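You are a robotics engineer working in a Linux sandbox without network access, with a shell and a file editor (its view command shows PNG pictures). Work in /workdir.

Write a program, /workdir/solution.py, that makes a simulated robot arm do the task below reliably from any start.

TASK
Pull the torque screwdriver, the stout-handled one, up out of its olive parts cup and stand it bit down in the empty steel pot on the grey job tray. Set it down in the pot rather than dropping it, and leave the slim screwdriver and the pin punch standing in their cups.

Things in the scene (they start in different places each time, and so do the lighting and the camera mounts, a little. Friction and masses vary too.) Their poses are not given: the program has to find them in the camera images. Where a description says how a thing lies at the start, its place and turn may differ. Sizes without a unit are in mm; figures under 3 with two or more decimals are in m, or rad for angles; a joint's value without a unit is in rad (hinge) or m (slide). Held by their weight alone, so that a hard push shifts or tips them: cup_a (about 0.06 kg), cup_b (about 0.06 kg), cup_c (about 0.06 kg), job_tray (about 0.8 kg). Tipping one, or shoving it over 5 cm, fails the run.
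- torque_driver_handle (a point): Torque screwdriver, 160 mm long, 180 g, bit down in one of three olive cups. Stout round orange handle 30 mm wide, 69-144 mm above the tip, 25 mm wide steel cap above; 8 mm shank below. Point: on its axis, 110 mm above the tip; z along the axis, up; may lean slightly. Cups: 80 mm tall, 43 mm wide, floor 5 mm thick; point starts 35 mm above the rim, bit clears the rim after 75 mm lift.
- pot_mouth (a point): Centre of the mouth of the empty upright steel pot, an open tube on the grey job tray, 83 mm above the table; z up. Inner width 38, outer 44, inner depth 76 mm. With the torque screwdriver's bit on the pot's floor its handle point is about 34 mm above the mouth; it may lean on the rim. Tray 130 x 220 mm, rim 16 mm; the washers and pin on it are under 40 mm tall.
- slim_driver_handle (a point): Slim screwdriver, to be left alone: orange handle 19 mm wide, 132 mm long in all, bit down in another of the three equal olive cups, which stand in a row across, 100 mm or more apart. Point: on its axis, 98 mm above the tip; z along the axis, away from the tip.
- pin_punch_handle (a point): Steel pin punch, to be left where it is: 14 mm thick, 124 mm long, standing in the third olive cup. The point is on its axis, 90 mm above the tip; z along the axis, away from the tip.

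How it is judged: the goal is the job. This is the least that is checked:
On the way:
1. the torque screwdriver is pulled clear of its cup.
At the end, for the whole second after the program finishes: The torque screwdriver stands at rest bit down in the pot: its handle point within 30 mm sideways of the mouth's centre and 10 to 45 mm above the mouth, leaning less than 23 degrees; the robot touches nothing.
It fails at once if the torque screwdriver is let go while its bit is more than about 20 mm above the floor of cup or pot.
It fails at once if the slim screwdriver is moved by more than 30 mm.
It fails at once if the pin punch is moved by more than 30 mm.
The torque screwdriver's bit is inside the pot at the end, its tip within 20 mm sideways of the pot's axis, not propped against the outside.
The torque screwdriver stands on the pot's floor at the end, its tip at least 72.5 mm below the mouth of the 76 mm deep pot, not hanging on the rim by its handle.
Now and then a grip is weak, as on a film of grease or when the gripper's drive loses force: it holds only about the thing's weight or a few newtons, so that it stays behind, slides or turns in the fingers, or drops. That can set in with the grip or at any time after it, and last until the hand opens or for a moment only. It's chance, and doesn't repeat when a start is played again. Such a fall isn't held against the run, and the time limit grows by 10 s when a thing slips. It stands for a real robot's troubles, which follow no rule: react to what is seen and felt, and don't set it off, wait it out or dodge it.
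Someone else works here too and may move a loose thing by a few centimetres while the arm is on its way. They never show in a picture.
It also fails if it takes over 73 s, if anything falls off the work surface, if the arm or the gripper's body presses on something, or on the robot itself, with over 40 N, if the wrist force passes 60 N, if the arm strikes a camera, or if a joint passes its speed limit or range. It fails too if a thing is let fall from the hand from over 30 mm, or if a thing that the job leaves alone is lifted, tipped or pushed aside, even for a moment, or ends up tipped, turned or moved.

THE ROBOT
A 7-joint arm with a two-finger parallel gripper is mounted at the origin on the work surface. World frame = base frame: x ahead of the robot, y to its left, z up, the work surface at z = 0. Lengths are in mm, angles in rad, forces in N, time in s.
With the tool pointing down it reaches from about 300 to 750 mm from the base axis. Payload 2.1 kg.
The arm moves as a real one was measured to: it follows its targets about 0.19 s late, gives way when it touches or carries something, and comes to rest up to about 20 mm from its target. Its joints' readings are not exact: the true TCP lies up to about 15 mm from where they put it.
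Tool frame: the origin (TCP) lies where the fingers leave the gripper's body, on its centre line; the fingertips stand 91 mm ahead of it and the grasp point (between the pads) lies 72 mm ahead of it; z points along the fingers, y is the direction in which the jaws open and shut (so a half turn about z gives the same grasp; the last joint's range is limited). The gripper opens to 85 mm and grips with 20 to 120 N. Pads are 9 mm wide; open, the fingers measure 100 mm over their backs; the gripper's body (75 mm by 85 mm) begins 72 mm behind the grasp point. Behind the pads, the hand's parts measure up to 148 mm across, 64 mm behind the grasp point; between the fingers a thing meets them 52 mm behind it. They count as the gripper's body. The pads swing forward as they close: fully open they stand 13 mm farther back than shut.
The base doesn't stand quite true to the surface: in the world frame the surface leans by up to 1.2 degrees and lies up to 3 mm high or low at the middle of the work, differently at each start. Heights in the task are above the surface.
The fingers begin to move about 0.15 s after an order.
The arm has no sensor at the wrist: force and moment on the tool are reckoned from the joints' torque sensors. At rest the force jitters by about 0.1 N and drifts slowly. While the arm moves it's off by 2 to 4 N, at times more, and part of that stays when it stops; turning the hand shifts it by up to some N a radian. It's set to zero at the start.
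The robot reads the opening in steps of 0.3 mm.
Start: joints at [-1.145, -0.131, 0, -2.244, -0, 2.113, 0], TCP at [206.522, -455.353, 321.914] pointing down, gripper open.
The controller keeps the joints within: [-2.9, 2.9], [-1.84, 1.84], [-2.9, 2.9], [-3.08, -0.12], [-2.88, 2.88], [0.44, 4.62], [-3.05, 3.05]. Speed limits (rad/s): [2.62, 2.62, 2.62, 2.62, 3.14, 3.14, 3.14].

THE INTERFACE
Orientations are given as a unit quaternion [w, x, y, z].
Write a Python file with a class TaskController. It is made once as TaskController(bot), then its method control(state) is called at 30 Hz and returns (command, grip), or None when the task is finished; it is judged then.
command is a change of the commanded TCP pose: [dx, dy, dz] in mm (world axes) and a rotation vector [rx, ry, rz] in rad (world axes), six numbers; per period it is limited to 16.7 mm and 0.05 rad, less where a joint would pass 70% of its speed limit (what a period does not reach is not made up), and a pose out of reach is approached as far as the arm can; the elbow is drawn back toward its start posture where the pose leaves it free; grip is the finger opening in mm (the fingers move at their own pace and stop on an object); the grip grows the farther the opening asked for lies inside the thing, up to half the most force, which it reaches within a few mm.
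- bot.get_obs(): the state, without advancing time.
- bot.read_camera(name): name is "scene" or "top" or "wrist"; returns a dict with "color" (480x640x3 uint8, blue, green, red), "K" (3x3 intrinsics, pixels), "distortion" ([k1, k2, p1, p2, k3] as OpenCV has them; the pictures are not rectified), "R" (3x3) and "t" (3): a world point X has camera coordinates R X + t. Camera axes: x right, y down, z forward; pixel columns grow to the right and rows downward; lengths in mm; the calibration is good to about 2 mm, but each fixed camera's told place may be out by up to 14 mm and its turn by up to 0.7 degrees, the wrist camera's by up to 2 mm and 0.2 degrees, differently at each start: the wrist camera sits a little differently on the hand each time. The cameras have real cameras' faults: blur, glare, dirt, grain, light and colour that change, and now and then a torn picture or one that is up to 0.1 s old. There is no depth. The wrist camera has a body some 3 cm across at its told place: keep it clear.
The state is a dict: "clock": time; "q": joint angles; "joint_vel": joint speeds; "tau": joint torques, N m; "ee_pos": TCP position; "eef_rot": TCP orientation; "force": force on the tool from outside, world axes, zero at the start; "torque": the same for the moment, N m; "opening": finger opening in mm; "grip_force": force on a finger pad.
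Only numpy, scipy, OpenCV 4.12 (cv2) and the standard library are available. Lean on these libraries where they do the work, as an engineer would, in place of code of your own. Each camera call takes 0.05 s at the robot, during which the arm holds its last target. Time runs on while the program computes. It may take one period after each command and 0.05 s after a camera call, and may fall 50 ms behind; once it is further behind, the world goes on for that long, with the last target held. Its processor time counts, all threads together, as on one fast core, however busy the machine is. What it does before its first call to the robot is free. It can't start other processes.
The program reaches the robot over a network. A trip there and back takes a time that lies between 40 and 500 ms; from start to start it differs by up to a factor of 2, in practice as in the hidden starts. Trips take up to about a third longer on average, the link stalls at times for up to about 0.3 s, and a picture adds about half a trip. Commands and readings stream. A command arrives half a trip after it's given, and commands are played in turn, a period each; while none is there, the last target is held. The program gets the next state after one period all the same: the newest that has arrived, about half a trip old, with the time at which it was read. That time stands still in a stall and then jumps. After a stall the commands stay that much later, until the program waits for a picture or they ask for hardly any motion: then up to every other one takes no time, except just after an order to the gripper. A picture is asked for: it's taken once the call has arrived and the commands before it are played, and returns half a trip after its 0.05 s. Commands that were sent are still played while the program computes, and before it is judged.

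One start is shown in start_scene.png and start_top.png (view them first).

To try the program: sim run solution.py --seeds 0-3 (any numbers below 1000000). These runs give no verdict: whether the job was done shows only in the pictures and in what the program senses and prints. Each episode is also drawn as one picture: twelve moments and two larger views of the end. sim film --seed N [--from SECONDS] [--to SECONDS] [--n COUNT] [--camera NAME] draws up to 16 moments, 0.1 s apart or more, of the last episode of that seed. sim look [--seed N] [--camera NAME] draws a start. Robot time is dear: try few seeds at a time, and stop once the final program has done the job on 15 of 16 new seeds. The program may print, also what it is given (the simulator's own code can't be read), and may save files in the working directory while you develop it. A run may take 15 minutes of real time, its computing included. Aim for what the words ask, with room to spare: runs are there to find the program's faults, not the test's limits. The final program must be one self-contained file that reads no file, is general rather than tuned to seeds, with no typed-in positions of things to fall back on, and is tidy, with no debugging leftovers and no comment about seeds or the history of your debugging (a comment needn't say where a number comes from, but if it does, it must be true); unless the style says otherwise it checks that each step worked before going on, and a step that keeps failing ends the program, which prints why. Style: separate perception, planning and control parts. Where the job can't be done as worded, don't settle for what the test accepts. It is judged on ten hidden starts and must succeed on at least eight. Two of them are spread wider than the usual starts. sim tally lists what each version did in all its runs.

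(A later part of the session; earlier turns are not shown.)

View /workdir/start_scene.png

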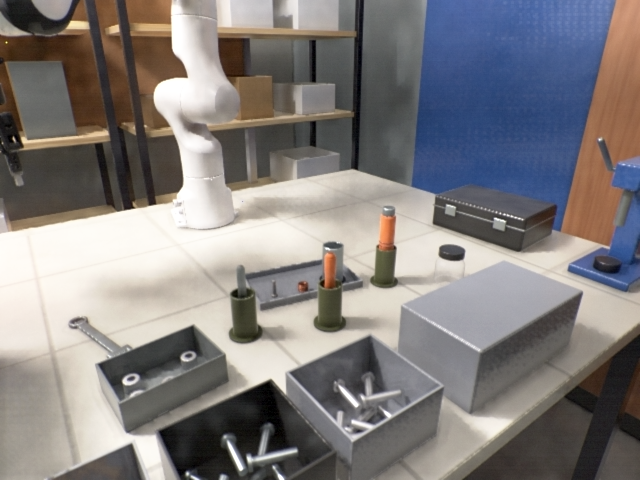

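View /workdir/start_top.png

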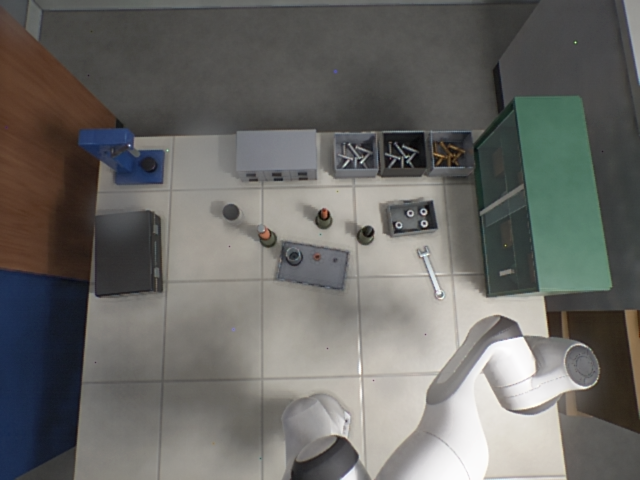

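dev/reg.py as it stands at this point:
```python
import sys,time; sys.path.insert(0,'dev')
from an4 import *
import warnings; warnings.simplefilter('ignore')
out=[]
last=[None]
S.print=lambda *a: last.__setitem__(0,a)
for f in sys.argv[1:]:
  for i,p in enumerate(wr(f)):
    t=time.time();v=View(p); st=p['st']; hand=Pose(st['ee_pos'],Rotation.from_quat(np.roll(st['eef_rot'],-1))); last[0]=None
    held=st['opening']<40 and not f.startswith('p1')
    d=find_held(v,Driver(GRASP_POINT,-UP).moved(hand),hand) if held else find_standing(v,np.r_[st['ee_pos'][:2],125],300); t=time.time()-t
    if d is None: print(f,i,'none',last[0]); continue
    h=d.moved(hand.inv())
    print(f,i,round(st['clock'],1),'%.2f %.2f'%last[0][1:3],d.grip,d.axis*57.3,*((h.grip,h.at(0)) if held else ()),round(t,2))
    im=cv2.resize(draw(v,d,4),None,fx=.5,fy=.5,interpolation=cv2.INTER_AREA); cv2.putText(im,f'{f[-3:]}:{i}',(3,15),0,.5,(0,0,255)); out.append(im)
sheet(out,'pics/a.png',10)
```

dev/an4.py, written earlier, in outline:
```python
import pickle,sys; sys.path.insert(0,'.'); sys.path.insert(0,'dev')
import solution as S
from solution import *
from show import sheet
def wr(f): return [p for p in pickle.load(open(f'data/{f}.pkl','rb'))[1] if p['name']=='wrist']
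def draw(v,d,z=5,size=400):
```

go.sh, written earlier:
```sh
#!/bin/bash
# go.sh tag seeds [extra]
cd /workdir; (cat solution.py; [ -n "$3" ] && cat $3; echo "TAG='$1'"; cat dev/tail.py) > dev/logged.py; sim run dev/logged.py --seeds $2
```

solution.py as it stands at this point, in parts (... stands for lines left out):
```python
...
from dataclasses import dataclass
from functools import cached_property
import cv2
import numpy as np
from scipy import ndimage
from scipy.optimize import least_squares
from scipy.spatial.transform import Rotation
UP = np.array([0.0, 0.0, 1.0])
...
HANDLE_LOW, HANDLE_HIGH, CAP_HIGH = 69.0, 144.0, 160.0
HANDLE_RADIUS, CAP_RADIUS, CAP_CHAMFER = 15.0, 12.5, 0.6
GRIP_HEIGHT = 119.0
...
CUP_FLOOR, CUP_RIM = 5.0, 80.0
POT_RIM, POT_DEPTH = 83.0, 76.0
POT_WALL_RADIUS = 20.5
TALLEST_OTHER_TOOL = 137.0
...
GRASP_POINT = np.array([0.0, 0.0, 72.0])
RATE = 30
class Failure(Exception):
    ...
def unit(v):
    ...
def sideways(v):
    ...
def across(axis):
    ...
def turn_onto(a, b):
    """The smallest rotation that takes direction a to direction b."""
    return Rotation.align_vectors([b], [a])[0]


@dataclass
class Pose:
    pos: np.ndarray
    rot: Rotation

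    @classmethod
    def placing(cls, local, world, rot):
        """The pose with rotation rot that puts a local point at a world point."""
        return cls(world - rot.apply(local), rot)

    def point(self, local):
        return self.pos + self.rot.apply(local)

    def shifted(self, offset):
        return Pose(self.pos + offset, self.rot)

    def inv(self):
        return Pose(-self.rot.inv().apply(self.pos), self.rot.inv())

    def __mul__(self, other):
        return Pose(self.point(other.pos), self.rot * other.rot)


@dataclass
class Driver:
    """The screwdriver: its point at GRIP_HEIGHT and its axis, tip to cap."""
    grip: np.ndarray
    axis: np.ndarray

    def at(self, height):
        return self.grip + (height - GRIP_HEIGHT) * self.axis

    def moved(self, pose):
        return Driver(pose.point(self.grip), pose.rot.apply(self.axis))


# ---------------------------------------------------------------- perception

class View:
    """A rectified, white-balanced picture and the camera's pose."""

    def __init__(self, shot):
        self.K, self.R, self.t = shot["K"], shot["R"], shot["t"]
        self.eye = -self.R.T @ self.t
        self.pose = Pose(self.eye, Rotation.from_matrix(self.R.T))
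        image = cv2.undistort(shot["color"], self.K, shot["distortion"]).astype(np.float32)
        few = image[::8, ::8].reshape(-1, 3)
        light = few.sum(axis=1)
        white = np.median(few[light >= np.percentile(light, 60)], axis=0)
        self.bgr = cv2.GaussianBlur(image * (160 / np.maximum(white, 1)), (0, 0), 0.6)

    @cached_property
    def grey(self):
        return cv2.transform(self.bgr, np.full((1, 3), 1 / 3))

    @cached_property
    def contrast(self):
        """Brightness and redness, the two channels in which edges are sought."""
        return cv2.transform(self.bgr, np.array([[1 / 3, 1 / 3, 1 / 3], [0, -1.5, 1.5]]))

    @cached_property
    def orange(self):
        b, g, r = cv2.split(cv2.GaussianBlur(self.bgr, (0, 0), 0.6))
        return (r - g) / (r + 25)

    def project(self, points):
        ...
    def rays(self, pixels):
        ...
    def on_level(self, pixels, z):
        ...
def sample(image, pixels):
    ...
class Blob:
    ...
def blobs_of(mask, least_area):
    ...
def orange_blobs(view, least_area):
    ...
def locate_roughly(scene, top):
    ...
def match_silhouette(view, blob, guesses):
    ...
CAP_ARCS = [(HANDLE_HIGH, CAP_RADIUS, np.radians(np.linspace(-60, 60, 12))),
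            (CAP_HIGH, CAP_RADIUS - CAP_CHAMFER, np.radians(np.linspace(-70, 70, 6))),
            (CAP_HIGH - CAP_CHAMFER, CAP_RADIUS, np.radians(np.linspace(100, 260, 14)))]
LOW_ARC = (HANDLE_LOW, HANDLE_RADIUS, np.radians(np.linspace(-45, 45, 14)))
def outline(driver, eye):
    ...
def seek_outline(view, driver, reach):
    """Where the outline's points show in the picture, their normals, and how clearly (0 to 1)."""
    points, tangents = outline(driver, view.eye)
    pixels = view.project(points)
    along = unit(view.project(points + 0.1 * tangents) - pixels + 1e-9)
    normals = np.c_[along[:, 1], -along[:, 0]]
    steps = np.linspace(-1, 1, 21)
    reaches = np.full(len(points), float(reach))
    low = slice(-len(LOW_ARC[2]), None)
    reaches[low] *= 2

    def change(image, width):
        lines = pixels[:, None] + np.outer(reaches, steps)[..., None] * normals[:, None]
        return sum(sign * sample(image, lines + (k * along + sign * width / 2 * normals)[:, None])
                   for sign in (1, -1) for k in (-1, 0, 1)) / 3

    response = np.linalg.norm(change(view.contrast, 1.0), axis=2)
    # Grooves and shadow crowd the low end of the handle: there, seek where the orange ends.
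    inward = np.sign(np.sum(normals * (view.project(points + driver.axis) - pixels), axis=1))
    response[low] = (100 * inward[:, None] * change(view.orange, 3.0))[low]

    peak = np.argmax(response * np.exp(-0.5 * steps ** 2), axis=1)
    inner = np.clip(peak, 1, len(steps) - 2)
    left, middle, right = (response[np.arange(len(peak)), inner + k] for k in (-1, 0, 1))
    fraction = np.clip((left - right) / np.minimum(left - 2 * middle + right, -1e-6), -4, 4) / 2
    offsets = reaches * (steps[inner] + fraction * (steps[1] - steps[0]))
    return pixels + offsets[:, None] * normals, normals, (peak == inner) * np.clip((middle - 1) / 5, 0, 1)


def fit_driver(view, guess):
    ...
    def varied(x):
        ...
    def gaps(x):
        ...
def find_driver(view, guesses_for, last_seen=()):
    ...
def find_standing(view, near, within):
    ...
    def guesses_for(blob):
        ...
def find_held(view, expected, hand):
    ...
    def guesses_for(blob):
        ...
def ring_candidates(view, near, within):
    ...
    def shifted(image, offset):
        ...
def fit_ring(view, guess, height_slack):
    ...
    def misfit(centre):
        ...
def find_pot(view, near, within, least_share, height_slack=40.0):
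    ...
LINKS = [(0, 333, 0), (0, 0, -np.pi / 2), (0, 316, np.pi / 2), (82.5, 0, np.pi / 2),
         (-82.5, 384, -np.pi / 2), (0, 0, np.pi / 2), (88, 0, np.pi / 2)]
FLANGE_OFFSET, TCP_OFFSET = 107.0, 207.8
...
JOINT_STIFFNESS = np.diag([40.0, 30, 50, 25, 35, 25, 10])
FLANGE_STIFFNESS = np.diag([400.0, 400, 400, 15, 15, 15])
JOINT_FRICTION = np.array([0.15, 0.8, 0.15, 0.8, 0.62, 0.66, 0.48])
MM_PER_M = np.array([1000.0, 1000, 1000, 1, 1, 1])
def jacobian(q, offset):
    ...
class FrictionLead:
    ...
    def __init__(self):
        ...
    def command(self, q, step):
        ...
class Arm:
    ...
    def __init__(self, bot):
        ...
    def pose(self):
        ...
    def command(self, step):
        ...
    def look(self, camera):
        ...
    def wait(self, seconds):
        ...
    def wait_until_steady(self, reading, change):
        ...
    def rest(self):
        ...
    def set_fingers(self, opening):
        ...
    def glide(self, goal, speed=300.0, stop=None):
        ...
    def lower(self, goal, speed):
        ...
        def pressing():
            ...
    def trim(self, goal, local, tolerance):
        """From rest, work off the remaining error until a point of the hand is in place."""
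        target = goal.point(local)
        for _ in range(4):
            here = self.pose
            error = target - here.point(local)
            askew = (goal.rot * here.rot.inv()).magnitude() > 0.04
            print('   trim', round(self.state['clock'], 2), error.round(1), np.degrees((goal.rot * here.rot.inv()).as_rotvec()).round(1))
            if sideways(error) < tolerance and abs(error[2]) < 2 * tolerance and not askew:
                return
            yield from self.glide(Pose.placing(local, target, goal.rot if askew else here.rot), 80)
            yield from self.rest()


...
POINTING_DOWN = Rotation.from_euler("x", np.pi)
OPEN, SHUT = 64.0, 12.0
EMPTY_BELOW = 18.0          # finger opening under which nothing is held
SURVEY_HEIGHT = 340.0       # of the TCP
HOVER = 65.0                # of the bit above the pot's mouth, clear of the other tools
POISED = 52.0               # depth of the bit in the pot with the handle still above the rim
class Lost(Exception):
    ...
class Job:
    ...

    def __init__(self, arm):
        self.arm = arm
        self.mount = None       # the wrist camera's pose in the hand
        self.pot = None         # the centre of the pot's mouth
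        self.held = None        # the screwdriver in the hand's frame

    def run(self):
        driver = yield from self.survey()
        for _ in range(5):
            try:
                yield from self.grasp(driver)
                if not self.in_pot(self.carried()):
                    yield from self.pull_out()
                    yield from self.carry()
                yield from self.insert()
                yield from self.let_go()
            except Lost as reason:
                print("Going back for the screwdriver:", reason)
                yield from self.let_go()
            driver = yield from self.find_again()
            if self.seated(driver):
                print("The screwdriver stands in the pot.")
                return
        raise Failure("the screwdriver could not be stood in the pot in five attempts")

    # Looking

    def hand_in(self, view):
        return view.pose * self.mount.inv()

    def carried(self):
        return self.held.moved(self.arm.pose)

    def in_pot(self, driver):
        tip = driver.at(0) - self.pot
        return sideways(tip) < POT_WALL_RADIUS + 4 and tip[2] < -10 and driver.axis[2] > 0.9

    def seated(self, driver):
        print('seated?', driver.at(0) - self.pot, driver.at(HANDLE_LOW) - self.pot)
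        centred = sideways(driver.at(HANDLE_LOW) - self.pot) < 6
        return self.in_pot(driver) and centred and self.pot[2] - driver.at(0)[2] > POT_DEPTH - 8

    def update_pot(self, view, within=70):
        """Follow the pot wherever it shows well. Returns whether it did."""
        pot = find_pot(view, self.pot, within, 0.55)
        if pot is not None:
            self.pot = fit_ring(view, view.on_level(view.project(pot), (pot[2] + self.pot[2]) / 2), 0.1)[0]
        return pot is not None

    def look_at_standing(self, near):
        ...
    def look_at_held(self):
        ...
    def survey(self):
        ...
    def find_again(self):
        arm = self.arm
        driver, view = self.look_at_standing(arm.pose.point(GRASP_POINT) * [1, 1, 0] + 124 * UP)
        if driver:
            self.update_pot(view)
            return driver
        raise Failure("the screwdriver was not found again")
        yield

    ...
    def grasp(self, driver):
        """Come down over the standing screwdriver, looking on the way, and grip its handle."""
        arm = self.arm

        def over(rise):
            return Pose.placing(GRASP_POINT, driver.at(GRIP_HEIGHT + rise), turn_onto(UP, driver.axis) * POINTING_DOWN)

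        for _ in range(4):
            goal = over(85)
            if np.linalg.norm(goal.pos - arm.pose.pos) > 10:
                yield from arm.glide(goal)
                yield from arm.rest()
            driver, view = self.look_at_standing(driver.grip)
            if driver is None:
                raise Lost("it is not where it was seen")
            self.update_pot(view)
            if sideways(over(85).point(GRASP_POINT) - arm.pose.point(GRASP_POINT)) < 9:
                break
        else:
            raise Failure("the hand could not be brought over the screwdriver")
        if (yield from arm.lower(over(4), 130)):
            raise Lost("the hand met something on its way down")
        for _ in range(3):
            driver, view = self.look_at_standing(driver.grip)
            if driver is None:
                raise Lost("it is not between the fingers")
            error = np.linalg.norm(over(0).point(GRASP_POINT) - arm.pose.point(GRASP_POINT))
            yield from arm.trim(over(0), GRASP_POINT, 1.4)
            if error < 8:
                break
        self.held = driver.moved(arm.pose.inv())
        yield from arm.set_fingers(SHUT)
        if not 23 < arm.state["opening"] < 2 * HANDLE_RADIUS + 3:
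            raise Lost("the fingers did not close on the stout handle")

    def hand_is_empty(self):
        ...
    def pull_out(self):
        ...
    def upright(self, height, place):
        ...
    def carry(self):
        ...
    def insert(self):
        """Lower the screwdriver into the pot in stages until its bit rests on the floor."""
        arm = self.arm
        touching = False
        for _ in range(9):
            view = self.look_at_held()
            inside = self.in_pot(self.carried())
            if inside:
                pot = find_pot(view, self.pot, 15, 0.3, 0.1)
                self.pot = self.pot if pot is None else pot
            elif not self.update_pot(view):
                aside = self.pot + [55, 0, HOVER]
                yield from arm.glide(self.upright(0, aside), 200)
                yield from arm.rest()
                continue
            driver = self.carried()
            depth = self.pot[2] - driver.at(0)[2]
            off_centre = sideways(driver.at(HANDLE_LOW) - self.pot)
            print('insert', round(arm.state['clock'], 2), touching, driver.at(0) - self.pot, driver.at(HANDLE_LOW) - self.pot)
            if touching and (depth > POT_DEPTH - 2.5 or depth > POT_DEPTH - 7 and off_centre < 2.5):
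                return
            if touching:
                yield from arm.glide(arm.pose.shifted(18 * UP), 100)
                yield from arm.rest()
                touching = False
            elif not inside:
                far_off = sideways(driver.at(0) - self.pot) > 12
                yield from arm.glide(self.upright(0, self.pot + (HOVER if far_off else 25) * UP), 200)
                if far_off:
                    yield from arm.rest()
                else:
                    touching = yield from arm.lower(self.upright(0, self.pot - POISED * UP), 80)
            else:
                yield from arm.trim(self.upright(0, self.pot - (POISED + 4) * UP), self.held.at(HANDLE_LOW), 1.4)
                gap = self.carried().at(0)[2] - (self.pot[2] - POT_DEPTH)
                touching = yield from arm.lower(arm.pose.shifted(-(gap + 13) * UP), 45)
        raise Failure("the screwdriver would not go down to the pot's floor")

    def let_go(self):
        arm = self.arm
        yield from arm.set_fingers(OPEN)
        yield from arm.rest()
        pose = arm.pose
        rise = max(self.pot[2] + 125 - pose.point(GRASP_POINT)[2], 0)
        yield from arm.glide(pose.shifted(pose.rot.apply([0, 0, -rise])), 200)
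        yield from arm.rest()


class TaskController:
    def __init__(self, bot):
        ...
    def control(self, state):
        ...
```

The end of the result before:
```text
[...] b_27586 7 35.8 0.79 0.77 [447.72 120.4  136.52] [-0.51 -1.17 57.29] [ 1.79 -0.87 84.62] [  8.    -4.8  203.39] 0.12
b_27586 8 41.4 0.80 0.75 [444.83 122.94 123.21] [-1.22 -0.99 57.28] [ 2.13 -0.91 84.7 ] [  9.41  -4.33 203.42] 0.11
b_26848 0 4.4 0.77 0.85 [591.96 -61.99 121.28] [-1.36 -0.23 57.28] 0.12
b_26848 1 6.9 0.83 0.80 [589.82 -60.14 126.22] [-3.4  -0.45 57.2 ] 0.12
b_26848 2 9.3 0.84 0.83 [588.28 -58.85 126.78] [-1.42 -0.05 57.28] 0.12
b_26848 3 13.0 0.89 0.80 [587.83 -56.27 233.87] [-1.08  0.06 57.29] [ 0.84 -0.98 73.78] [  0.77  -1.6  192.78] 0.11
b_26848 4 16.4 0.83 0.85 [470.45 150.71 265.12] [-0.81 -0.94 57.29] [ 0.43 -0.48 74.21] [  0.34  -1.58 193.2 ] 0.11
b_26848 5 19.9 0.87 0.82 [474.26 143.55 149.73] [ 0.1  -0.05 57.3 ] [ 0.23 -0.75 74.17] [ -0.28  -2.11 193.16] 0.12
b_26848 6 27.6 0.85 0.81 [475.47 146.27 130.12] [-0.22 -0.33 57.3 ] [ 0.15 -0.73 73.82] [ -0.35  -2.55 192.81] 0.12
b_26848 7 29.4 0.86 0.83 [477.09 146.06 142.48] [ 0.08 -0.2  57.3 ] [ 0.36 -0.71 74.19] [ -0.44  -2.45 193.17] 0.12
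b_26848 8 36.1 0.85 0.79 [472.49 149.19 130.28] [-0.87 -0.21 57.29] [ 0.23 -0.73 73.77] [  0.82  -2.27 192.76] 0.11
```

```bash
cd /workdir; python3 - <<'E'
s=open('solution.py').read()
def rep(a,b):
    global s
    assert s.count(a)==1,a
    s=s.replace(a,b)
rep("(100 * inward[:, None] * change(view.orange, 3.0))[low]","(inward[:, None] * change(view.redness, 3.0))[low]")
rep('''    @cached_property
    def orange(self):''','''    @cached_property
    def redness(self):
        return 130 * self.contrast[..., 1] / (self.bgr[..., 2] + 200)

    @cached_property
    def orange(self):''')
rep("abs(error[2]) < 2 * tolerance","abs(error[2]) < 4.0")
rep("arm.lower(over(4), 130)","arm.lower(over(3), 130)")
a=s.index("    def run(self):"); b=s.index("    # Looking")
s=s[:a]+'''    def run(self):
        driver = yield from self.survey()
        for _ in range(5):
            set_down = False
            try:
                yield from self.grasp(driver)
                if not self.in_pot(self.carried()):
                    yield from self.pull_out()
                    yield from self.carry()
                yield from self.insert()
                set_down = True
            except Lost as reason:
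                print("Going back for the screwdriver:", reason)
            yield from self.let_go()
            driver = yield from self.find_again()
            print('final', driver.at(0) - self.pot, driver.at(HANDLE_LOW) - self.pot)
            if self.in_pot(driver) and set_down:
                print("The screwdriver stands in the pot.")
                return
        raise Failure("the screwdriver could not be stood in the pot in five attempts")

'''+s[b:]
a=s.index("    def seated("); b=s.index("    def update_pot")
s=s[:a]+s[b:]
rep('''            if touching and (depth > POT_DEPTH - 2.5 or depth > POT_DEPTH - 7 and off_centre < 2.5):''','''            if touching and (depth > POT_DEPTH - 2.5 or depth > POT_DEPTH - 8 and off_centre < 3.2):''')
rep("-(gap + 13) * UP","-(gap + 9) * UP")
rep("POISED * UP), 80)","POISED * UP), 70)")
rep('''        yield from arm.set_fingers(OPEN)
        yield from arm.rest()
        pose = arm.pose
''','''        yield from arm.set_fingers(OPEN)
        pose = arm.heading_for
''')
rep('''[0, 0, -rise])), 200)
''','''[0, 0, -rise])), 200)
        yield from arm.glide(Pose(arm.heading_for.pos + [-45, 0, 5], POINTING_DOWN))
''')
rep("arm.pose.point(GRASP_POINT) * [1, 1, 0] + 124 * UP","arm.pose.point(GRASP_POINT) * [1, 1, 0] + [45, 0, 124]")
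open('solution.py','w').write(s)
E
dev/go.sh c 5-10 > log_c.txt; grep -v -e '   drv' -e '   pot' log_c.txt
```

```text
seed 5: ran (31.64 s, 1.21 s of it while the program computed)
  peaks (forces smoothed over 0.04 s; joint_speed as a share of its limit): {'wrist_N': 6.63, 'joint_speed': 0.27}
  printed:
       lower 9.95 [-1.6 -0.9 -1.1] 2.4
       trim 10.57 [-0.5  2.7  0.8] [ 0.7 -0.5  0. ]
       trim 11.72 [-0.9 -0.5 -0.6] [ 0.8 -0.3 -0.2]
    held 14.26 [-0.6 -1.  72.9] [ -0.9   0.6 -57.3] [  1.3  -2.2 191.9] 28.2 59 [-0.2 -2.2 -1.6]
    held 17.68 [-0.6 -1.  73.1] [ -0.7   0.5 -57.3] [  1.   -2.1 192.1] 28.2 59 [-0.6 -2.5 -0.7]
    insert 17.68 False [-2.27504743  5.7037596  67.26907912] [ -1.52404298   5.70775321 136.26499187]
       lower 20.73 [-2.9  0.   0.2] 0.5
    held 21.41 [-0.6 -1.1 73.4] [ -0.5   0.6 -57.3] [  0.4  -2.3 192.3] 28.2 59 [-0.4 -2.6 -0.4]
    insert 21.41 False [ -1.69388206  -3.33098619 -52.060503  ] [-1.5070429  -2.94330652 16.93815493]
       trim 21.41 [ 1.5  2.9 -3.9] [ 0.3 -0.2  0. ]
       trim 22.57 [ 0.4 -1.2 -0.4] [ 0.3 -0.1 -0.2]
       lower 24.42 [ 0.6 -0.4  7.2] 3.5
    held 26.06 [-0.6 -1.  73.2] [ -0.6   0.6 -57.3] [  0.7  -2.3 192.2] 28.2 60 [-1.5 -3.9  1.7]
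    insert 26.06 True [  1.68984021  -1.77837104 -77.51740241] [ 1.35457379 -1.41175932 -8.51919089]
    final [  4.70745412  -4.45680632 -76.52862939] [ 0.12621676 -1.48490439 -7.74505531]
    The screwdriver stands in the pot.
    saved data/c_29412.pkl
seed 6: ran (34.98 s, 1.16 s of it while the program computed)
  peaks (forces smoothed over 0.04 s; joint_speed as a share of its limit): {'wrist_N': 7.34, 'joint_speed': 0.43}
  printed:
       lower 11.38 [-1.3 -0.7 -0.2] 1.4
       trim 12.22 [0.5 1.9 2.2] [ 0.7  0.5 -0. ]
       trim 13.48 [-0.4 -0.1  0.4] [0.6 0.7 0. ]
    held 16.43 [-0.8 -0.9 72.7] [ -0.2  -0.1 -57.3] [ -0.5  -0.7 191.7] 28.0 59 [-4.  -0.9 -1.2]
    held 20.07 [-1.5 -0.7 71.1] [ -0.2   0.3 -57.3] [ -1.1  -1.3 190.1] 28.0 59 [-2.5  0.1 -0.6]
    insert 20.07 False [-9.37917558  3.31428761 66.87744561] [ -8.26409643   2.00824587 135.85607167]
       lower 23.3 [-0.3  1.1 -1.7] 0.5
    held 24.07 [-0.4 -1.  72.4] [  1.1  -0.1 -57.3] [ -2.6  -0.7 191.3] 28.0 59 [-3.9 -1.2  0.2]
    insert 24.07 False [  0.43903187  -1.09441863 -54.91893521] [ 1.86308962 -0.93431451 14.06618221]
       trim 24.07 [-1.9  0.9 -1.1] [ 0.1 -1.2 -0. ]
       trim 25.3 [-0.1 -1.   0.2] [ 0.1 -1.2 -0.1]
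       lower 27.26 [ 0.4 -0.  11.9] 6.3
    held 29.04 [-2.2 -0.6 69.6] [ -0.5   0.1 -57.3] [ -1.1  -0.9 188.6] 28.0 59 [-3.6 -1.   1.4]
    insert 29.04 True [  2.69897458   1.46334339 -70.14172749] [ 1.52593206  1.10986543 -1.15260498]
    final [  7.43394901   2.38746006 -69.55255068] [-0.5807817  -2.71059665 -1.20949024]
    The screwdriver stands in the pot.
    saved data/c_29800.pkl
seed 7: ran (40.57 s, 1.41 s of it while the program computed)
  peaks (forces smoothed over 0.04 s; joint_speed as a share of its limit): {'wrist_N': 8.29, 'joint_speed': 0.26}
  printed:
       lower 11.73 [-1.8 -1.5 -0.4] 1.3
       trim 12.71 [-3.6  4.2 10.1] [ 0.9 -0.7  0.3]
       trim 14.28 [-1.   0.2 -1.9] [ 1.  -0.6 -0. ]
       trim 15.07 [ 1.4 -0.5 -4.7] [1.2 0.7 0.1]
       trim 16.3 [ 0.8  0.4 -1.5] [1.3 0.6 0.2]
    held 19.21 [ 3.6  0.4 84.3] [  0.9  -0.9 -57.3] [  1.7   2.3 203.3] 27.7 62 [-1.2 -0.2 -3.9]
    held 22.99 [-2.   0.1 72.9] [ -1.1  -0.8 -57.3] [  0.2   1.7 191.9] 27.7 62 [-0.2  1.6 -2.2]
    insert 22.99 False [-10.64449137  11.90136652  72.92664776] [-11.79057315   8.76785084 141.84593081]
    held 25.46 [-2.4  0.2 70.9] [ -0.6   0.6 -57.3] [ -1.2  -1.1 189.9] 27.7 62 [-2.6  1.3 -1.8]
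    insert 25.46 False [ 0.89268454 -3.85436276 63.59672973] [  1.19803186  -3.91592293 132.59602664]
       lower 28.68 [-1.  -0.3  0.8] 0.9
    held 29.48 [-2.7  0.3 70.6] [ -0.8   0.4 -57.3] [ -1.   -0.6 189.6] 27.7 62 [-1.4  1.2 -0.6]
    insert 29.48 False [  0.21493613  -4.21549465 -50.86026825] [-0.08446015 -3.7338693  18.13740127]
       trim 29.48 [ 0.1  3.7 -5.1] [ 0.4  0.2 -0. ]
       trim 30.77 [ 0.6  0.  -0.5] [ 0.5  0.3 -0.1]
       lower 32.69 [ 1.1  0.3 12.1] 8.9
    held 34.56 [-2.4  0.  72.2] [ -1.2   0.2 -57.3] [  0.   -0.4 191.1] 27.7 62 [-2.4  1.2  1.9]
    insert 34.56 True [  3.40224757  -1.07718927 -74.25706633] [ 2.08633093 -0.26907598 -5.27434882]
    final [ 12.06146993  -3.96777348 -67.01167801] [-0.13679573 -0.16787263  0.79512894]
    The screwdriver stands in the pot.
    saved data/c_29162.pkl
seed 8: ran (36.33 s, 1.38 s of it while the program computed)
  peaks (forces smoothed over 0.04 s; joint_speed as a share of its limit): {'wrist_N': 9.94, 'joint_speed': 0.28}
  printed:
       lower 11.38 [-1.6 -0.5 -1.1] 0.9
       trim 12.09 [-1.4  2.9  8.6] [ 0.9 -1.4  0.1]
       trim 13.26 [-1.5 -0.2 -1.4] [ 1.1 -1.2 -0.2]
       trim 14.26 [0.5 0.9 0.5] [ 1.1 -1.4 -0.1]
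       trim 14.86 [ 3.1  1.  -3.3] [ 0.6  0.3 -0.1]
       trim 15.91 [ 2.2 -0.5 -1.6] [ 0.7  0.4 -0.3]
       trim 16.98 [0.3 0.5 0.1] [ 0.7  0.4 -0.3]
    held 19.42 [-2.1  0.2 68.8] [ -1.9   1.  -57.3] [  1.7  -1.9 187.7] 28.0 59 [ 3.7  0.9 -2.7]
    held 22.65 [-2.2  0.2 68.8] [ -1.7   1.  -57.3] [  1.3  -1.9 187.7] 28.0 59 [ 3.8  0.3 -1.7]
    insert 22.65 False [-7.08614308 -1.93247833 62.30213501] [ -6.24190658  -0.94278564 131.28987141]
       lower 25.7 [ 0.2  1.  -1.6] 0.7
    held 26.39 [-2.3  0.2 68.6] [ -1.8   0.8 -57.3] [  1.5  -1.4 187.5] 28.0 59 [ 4.1  0.5 -0.9]
    insert 26.39 False [  2.24078472   2.60282367 -53.42777177] [ 1.86149938  1.18859124 15.5566909 ]
       trim 26.39 [-1.9 -1.2 -2.6] [-1.2  0.3 -0. ]
       trim 27.57 [-0.2  0.4 -0.2] [-1.2  0.3  0.2]
       lower 29.43 [ 0.5  0.1 15.4] 11.7
    held 31.06 [-2.2  0.2 68.7] [ -1.8   0.8 -57.3] [  1.5  -1.5 187.6] 28.0 59 [2.7 0.5 1.8]
    insert 31.06 True [  2.38981004   0.68778477 -69.41264376] [ 1.46487365 -0.86318482 -0.43627835]
    final [  7.67204853   3.24719864 -72.69586742] [-1.199967   -0.88614474 -4.39357747]
    The screwdriver stands in the pot.
    saved data/c_25768.pkl
seed 9: ran (45.69 s, 2.17 s of it while the program computed)
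  peaks (forces smoothed over 0.04 s; joint_speed as a share of its limit): {'wrist_N': 6.64, 'joint_speed': 0.28}
  printed:
       lower 23.38 [ 0.4  0.9 -2. ] 0.2
       trim 23.98 [ 0.1  0.4 -2. ] [0.2 1.1 0. ]
    held 26.79 [-1.9 -1.2 71.1] [ -0.6  -0.2 -57.3] [ -0.7  -0.8 190.1] 28.0 59 [-0.5  2.  -4. ]
    held 30.3 [-2.  -1.2 71. ] [ -0.4  -0.1 -57.3] [ -1.3  -1.  190. ] 28.0 59 [-1.3  0.9 -2.4]
    insert 30.3 False [-4.61636458 -0.99291882 66.67904391] [ -5.10091694  -0.37376054 135.67456444]
       lower 33.38 [ 5.9  1.3 -0.2] 0.2
    held 34.11 [-1.9 -1.2 71.3] [ -0.3  -0.4 -57.3] [ -1.3  -0.3 190.3] 28.0 59 [-0.7 -0.3 -2. ]
    insert 34.11 False [  4.60901157   0.12264031 -52.48539638] [ 5.56223096e+00 -1.00434810e-02  1.65078915e+01]
       trim 34.11 [-5.6  0.  -3.5] [-0.1 -0.8  0. ]
       trim 35.33 [-1.7 -0.3  1.8] [-0.2 -0.9  0. ]
       trim 36.42 [-0.7 -0.4 -0.8] [-0.3 -0.7  0.1]
       lower 38.27 [-1.9  0.3 10.5] 5.7
    held 39.95 [-1.8 -1.3 71.4] [ -0.5  -0.2 -57.3] [ -0.9  -0.9 190.3] 28.0 59 [-0.1  1.6 -1.1]
    insert 39.95 True [ -0.43403742   1.16150735 -74.36833222] [-0.11078593  0.41531107 -5.37312442]
    final [  0.83496702   2.46453907 -78.32267393] [ 2.0004161  -2.64189727 -9.52175797]
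    The screwdriver stands in the pot.
    saved data/c_30357.pkl
seed 10: ran (34.77 s, 1.1 s of it while the program computed)
  peaks (forces smoothed over 0.04 s; joint_speed as a share of its limit): {'wrist_N': 6.61, 'joint_speed': 0.27}
  printed:
       lower 11.18 [-1.5 -1.3 -0.5] 1.3
       trim 12.04 [-0.4  4.2  0. ] [ 1.1 -0.4 -0.2]
       trim 13.26 [-0.   0.  -0.9] [ 1.2 -0.2 -0.4]
    held 16.43 [-0.7  0.8 72.7] [ -0.7   0.9 -57.3] [  0.8  -1.1 191.7] 28.0 59 [ 0.1 -1.5 -2.6]
    held 20.03 [-0.8  0.7 72.6] [ -0.7   1.2 -57.3] [  0.6  -1.9 191.5] 28.0 59 [-1.6 -2.6 -1.8]
    insert 20.03 False [-2.18750726  2.44652318 64.10183487] [ -1.08282826   1.77770252 133.08974948]
       lower 23.27 [-2.6  1.8  0.3] 1.1
    held 24.2 [-0.8  0.6 72.9] [ -0.5   1.2 -57.3] [  0.2  -1.8 191.9] 28.0 59 [-1.3 -1.3 -0.9]
    insert 24.2 False [ -0.6585101   -0.38524039 -52.05746455] [-0.84416841 -0.52469399 16.94214475]
       trim 24.2 [ 0.8  0.5 -3.9] [-0.1  0.2  0. ]
       lower 26.43 [ 0.2 -0.2 11.3] 5.7
    held 28.69 [-0.7  0.6 72.9] [ -0.6   1.1 -57.3] [  0.5  -1.7 191.9] 28.0 59 [-1.4 -1.9  0.8]
    insert 28.69 True [  1.31748103  -0.77805213 -73.55787883] [ 0.60956161 -1.00854722 -4.56189545]
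    final [  3.42639588  -2.25583573 -75.19792324] [ 3.47052138 -2.06585687 -6.19819889]
    The screwdriver stands in the pot.
    saved data/c_32282.pkl
seed 5 drawn, picture: /workdir/pics/film_16_5.png
seed 6 drawn, picture: /workdir/pics/film_16_6.png
seed 7 drawn, picture: /workdir/pics/film_16_7.png
seed 8 drawn, picture: /workdir/pics/film_16_8.png
seed 9 drawn, picture: /workdir/pics/film_16_9.png
seed 10 drawn, picture: /workdir/pics/film_16_10.png
6 run
```

```bash
cd /workdir; awk '/^seed [789]:/{f=1} /^seed 10:/{f=0} f' log_c.txt | grep -e '^seed' -e drv -e '  pot' -e lower; python3 dev/reg.py c_29162 c_25768 c_30357 c_29800 >/dev/null
```

View /workdir/pics/a.png

View /workdir/pics/film_16_9.png

```text
seed 7: ran (40.57 s, 1.41 s of it while the program computed)
       drv 0.76 0.8 [604.  155.3 117.7] [-0.1 -0.4 57.3]
       pot [(444.1, -10.1, 81.8, 0.83), (822.4, 417.2, 58.8, 0.22)]
       drv 0.91 0.7 [600.  156.2 119.2] [-0.9 -0.2 57.3]
       pot [(441.9, -10.0, 80.6, 0.83), (467.6, 42.2, 98.9, 0.24)]
       lower 11.73 [-1.8 -1.5 -0.4] 1.3
       drv 0.89 0.69 [594.7 157.3 131.7] [-1.7 -0.  57.3]
       drv 0.8 0.67 [597.  156.8 128.7] [-0.5 -0.2 57.3]
       drv 0.84 0.61 [599.4 159.7 222.8] [-0.   0.9 57.3]
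       drv 0.87 0.75 [432.6  -2.7 274.5] [-1.  -2.6 57.2]
       pot [(444.5, -9.5, 84.4, 1.0)]
       drv 0.86 0.79 [446.2 -12.9 266.3] [ 0.2  0.  57.3]
       pot [(444.4, -9.1, 84.7, 0.93), (457.8, 25.8, 101.9, 0.19)]
       lower 28.68 [-1.  -0.3  0.8] 0.9
       drv 0.85 0.75 [443.4  -9.8 151.8] [-0.3  0.5 57.3]
       pot [(443.6, -6.3, 83.8, 0.5), (416.0, -4.7, 83.8, 0.18)]
       lower 32.69 [ 1.1  0.3 12.1] 8.9
       drv 0.84 0.76 [444.8  -5.5 128.4] [-1.1  0.8 57.3]
       pot [(443.5, -5.7, 83.8, 0.46), (420.6, -3.3, 83.8, 0.19)]
       drv 0.75 0.72 [434.6  -3.1 133.7] [-10.1   3.2  56.3]
       pot [(445.6, -7.5, 82.8, 0.54), (531.3, -89.0, 72.8, 0.24)]
seed 8: ran (36.33 s, 1.38 s of it while the program computed)
       drv 0.75 0.88 [ 595.6 -128.1  112.8] [ 1.7  1.2 57.3]
       pot [(432.9, -7.6, 78.3, 0.81), (580.3, -275.4, 75.8, 0.22)]
       drv 0.77 0.9 [ 591.5 -125.8  118.6] [ 1.1  1.7 57.3]
       pot [(431.2, -5.1, 77.3, 0.54), (471.6, -33.4, 96.4, 0.19)]
       drv 0.73 0.88 [ 592.  -126.1  117.8] [ 1.3  1.5 57.3]
       pot [(432.0, -6.2, 79.6, 0.67), (466.3, -13.5, 64.0, 0.22)]
       lower 11.38 [-1.6 -0.5 -1.1] 0.9
       drv 0.84 0.88 [ 589.1 -124.3  128.4] [-0.1  1.  57.3]
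       drv 0.8 0.86 [ 591.7 -124.3  124.5] [ 1.7  1.6 57.3]
       drv 0.84 0.87 [ 595.7 -122.5  231.8] [-0.7  1.2 57.3]
       drv 0.8 0.84 [431.   -8.5 261.5] [ 0.7  0.9 57.3]
       pot [(436.4, -8.0, 81.6, 0.97), (442.9, -46.7, 95.2, 0.25)]
       lower 25.7 [ 0.2  1.  -1.6] 0.7
       drv 0.8 0.87 [437.1  -5.4 145.8] [-0.3 -1.1 57.3]
       pot [(435.5, -5.4, 80.3, 0.64), (410.9, 4.2, 80.3, 0.19)]
       lower 29.43 [ 0.5  0.1 15.4] 11.7
       drv 0.82 0.9 [436.2  -6.8 129.8] [-0.8 -1.3 57.3]
       pot [(435.4, -4.7, 80.3, 0.56), (413.1, -3.8, 80.3, 0.18)]
       drv 0.73 0.91 [427.7 -10.7 130.6] [-7.4 -3.4 56.7]
       pot [(433.5, -7.2, 90.7, 0.62), (395.1, 3.6, 89.3, 0.19)]
seed 9: ran (45.69 s, 2.17 s of it while the program computed)
       drv 0.79 0.87 [511.7 199.3 123.4] [ 0.2  0.9 57.3]
       pot [(563.7, -5.5, 99.7, 0.43), (519.3, 479.2, 66.5, 0.25)]
       drv 0.79 0.9 [518.4 196.6 115.1] [ 1.9 -1.2 57.3]
       pot [(617.1, 543.4, 65.6, 0.24), (541.9, 466.7, 102.0, 0.28)]
       drv 0.59 0.63 [533.7 218.8  79.6] [ 4.4  0.7 57.1]
       pot [(565.6, -11.0, 95.1, 0.36), (686.7, -16.1, 86.8, 0.25)]
       drv 0.85 0.86 [518.9 201.2 120.7] [ 2.   0.2 57.3]
       pot [(544.4, 490.8, 61.3, 0.26), (413.9, 480.9, 107.7, 0.25)]
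       drv 0.7 0.92 [510.  199.4 128.3] [-1.5  0.2 57.3]
       pot [(568.8, -12.4, 87.2, 0.76), (764.6, 404.3, 97.6, 0.19)]
       drv 0.8 0.89 [510.5 200.6 123.4] [ 0.1  0.6 57.3]
       pot [(562.6, -1.5, 101.2, 0.47), (492.6, -96.6, 83.5, 0.15)]
       drv 0.84 0.9 [510.1 200.6 124.2] [ 0.   0.6 57.3]
       pot [(563.6, -3.0, 98.5, 0.46), (488.6, 64.7, 83.8, 0.04)]
       lower 23.38 [ 0.4  0.9 -2. ] 0.2
       drv 0.9 0.82 [510.5 202.  123.2] [ 1.2  0.5 57.3]
       drv 0.8 0.89 [512.3 203.6 234.6] [-0.9  1.  57.3]
       drv 0.83 0.9 [562.7 -14.3 270.1] [-0.4  0.5 57.3]
       pot [(568.8, -14.3, 81.7, 0.9)]
       lower 33.38 [ 5.9  1.3 -0.2] 0.2
       drv 0.85 0.89 [573.3 -12.3 150.9] [ 0.8 -0.1 57.3]
       pot [(567.0, -12.2, 84.4, 0.57), (544.2, -13.0, 84.4, 0.18)]
       lower 38.27 [-1.9  0.3 10.5] 5.7
       drv 0.83 0.85 [567.  -11.6 129. ] [ 0.3 -0.6 57.3]
       pot [(566.9, -11.5, 84.4, 0.46), (539.4, -14.2, 84.4, 0.17)]
       drv 0.87 0.92 [570.8 -19.9 125.4] [ 1.  -4.2 57.1]
       pot [(567.8, -13.6, 85.8, 0.6), (651.6, -94.1, 65.5, 0.21)]
```

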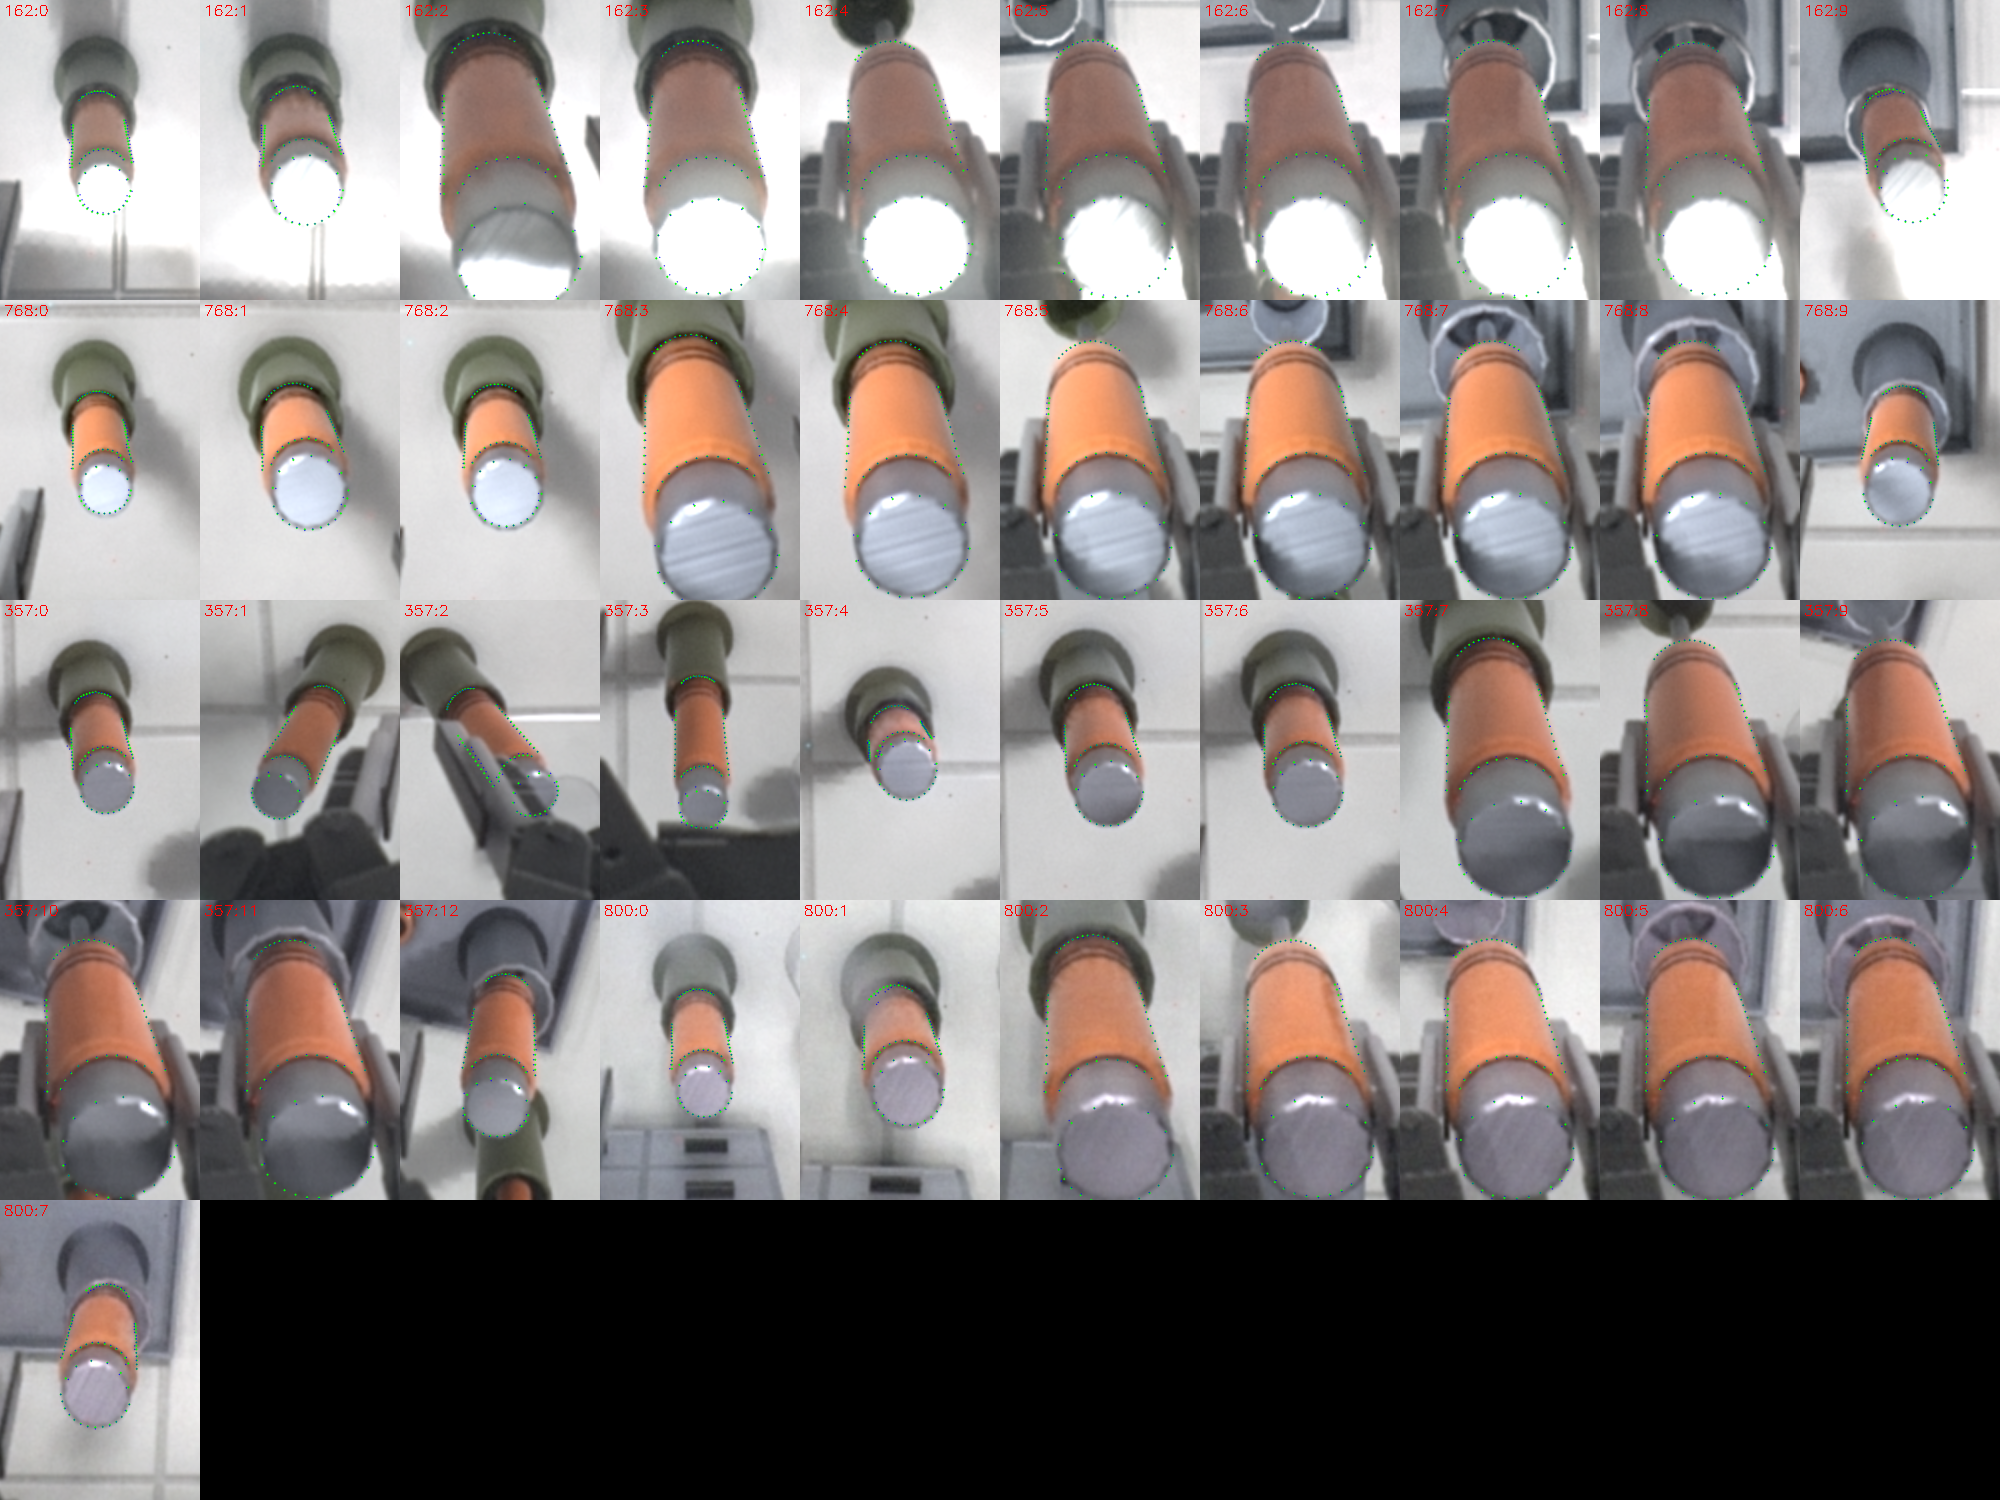

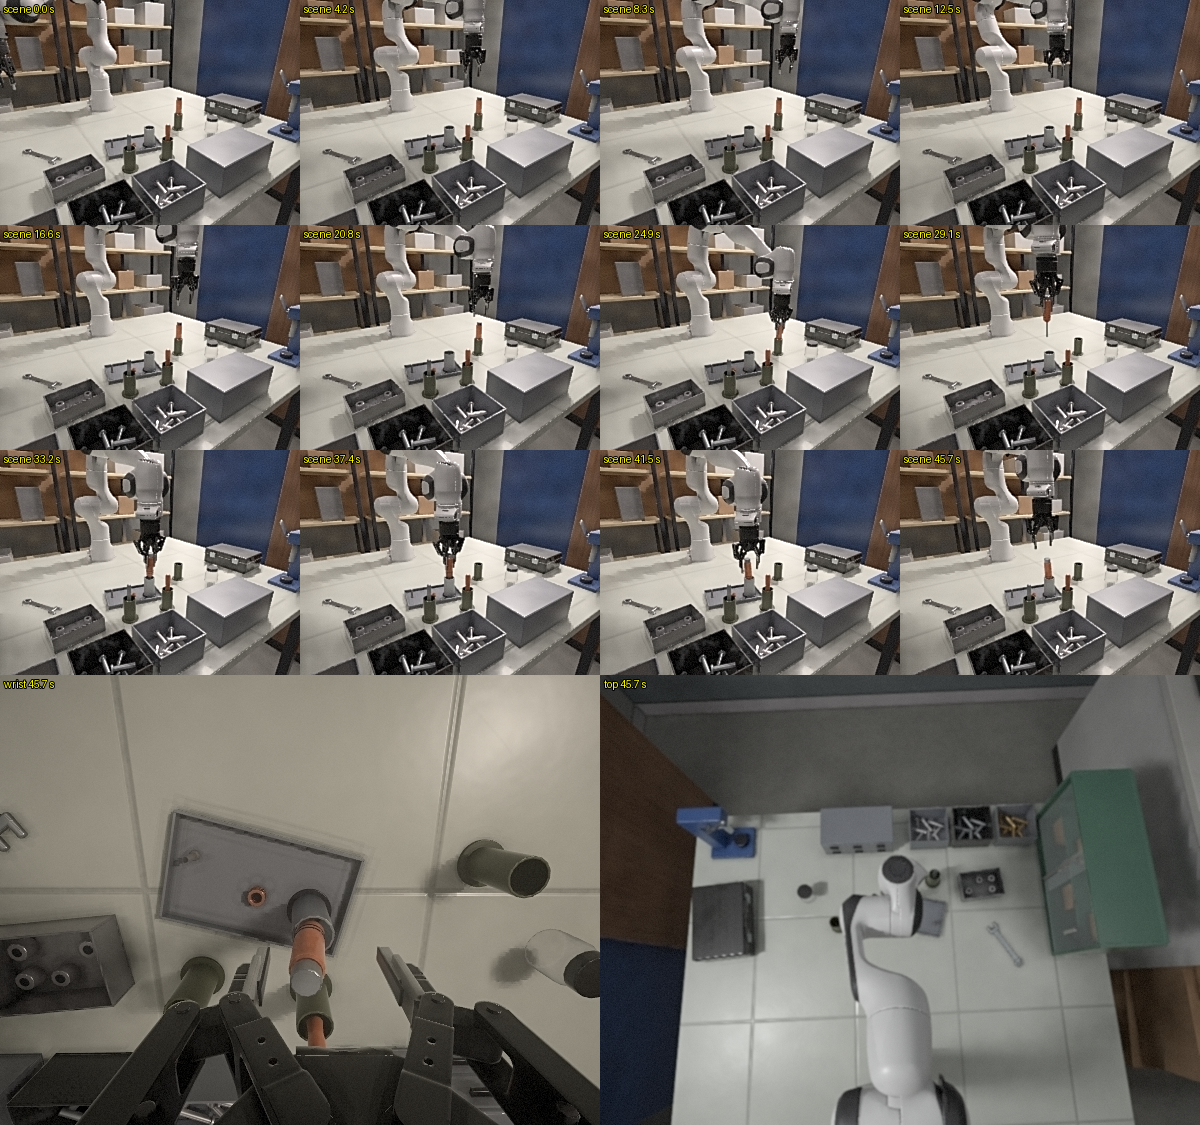

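```bash
cd /workdir; cat > dev/an9.py <<'E'
import sys; sys.path.insert(0,'dev')
from an4 import *
out=[]
for f,idx,pot in (('c_30357',[0,2,3,4,5],[568,-13,84]),('b_27586',[0,1,2],[445,120,78]),('c_25768',[0,1],[435,-7,80])):
  for i in idx:
    v=View(wr(f)[i]); c=v.project(np.array(pot,float))
    out.append(cv2.resize(cv2.getRectSubPix(v.bgr,(130,130),tuple(map(float,c))).clip(0,255).astype(np.uint8),None,fx=3,fy=3,interpolation=cv2.INTER_CUBIC))
sheet(out,'pics/a.png',5)
E
python3 dev/an9.py
```

View /workdir/pics/a.png

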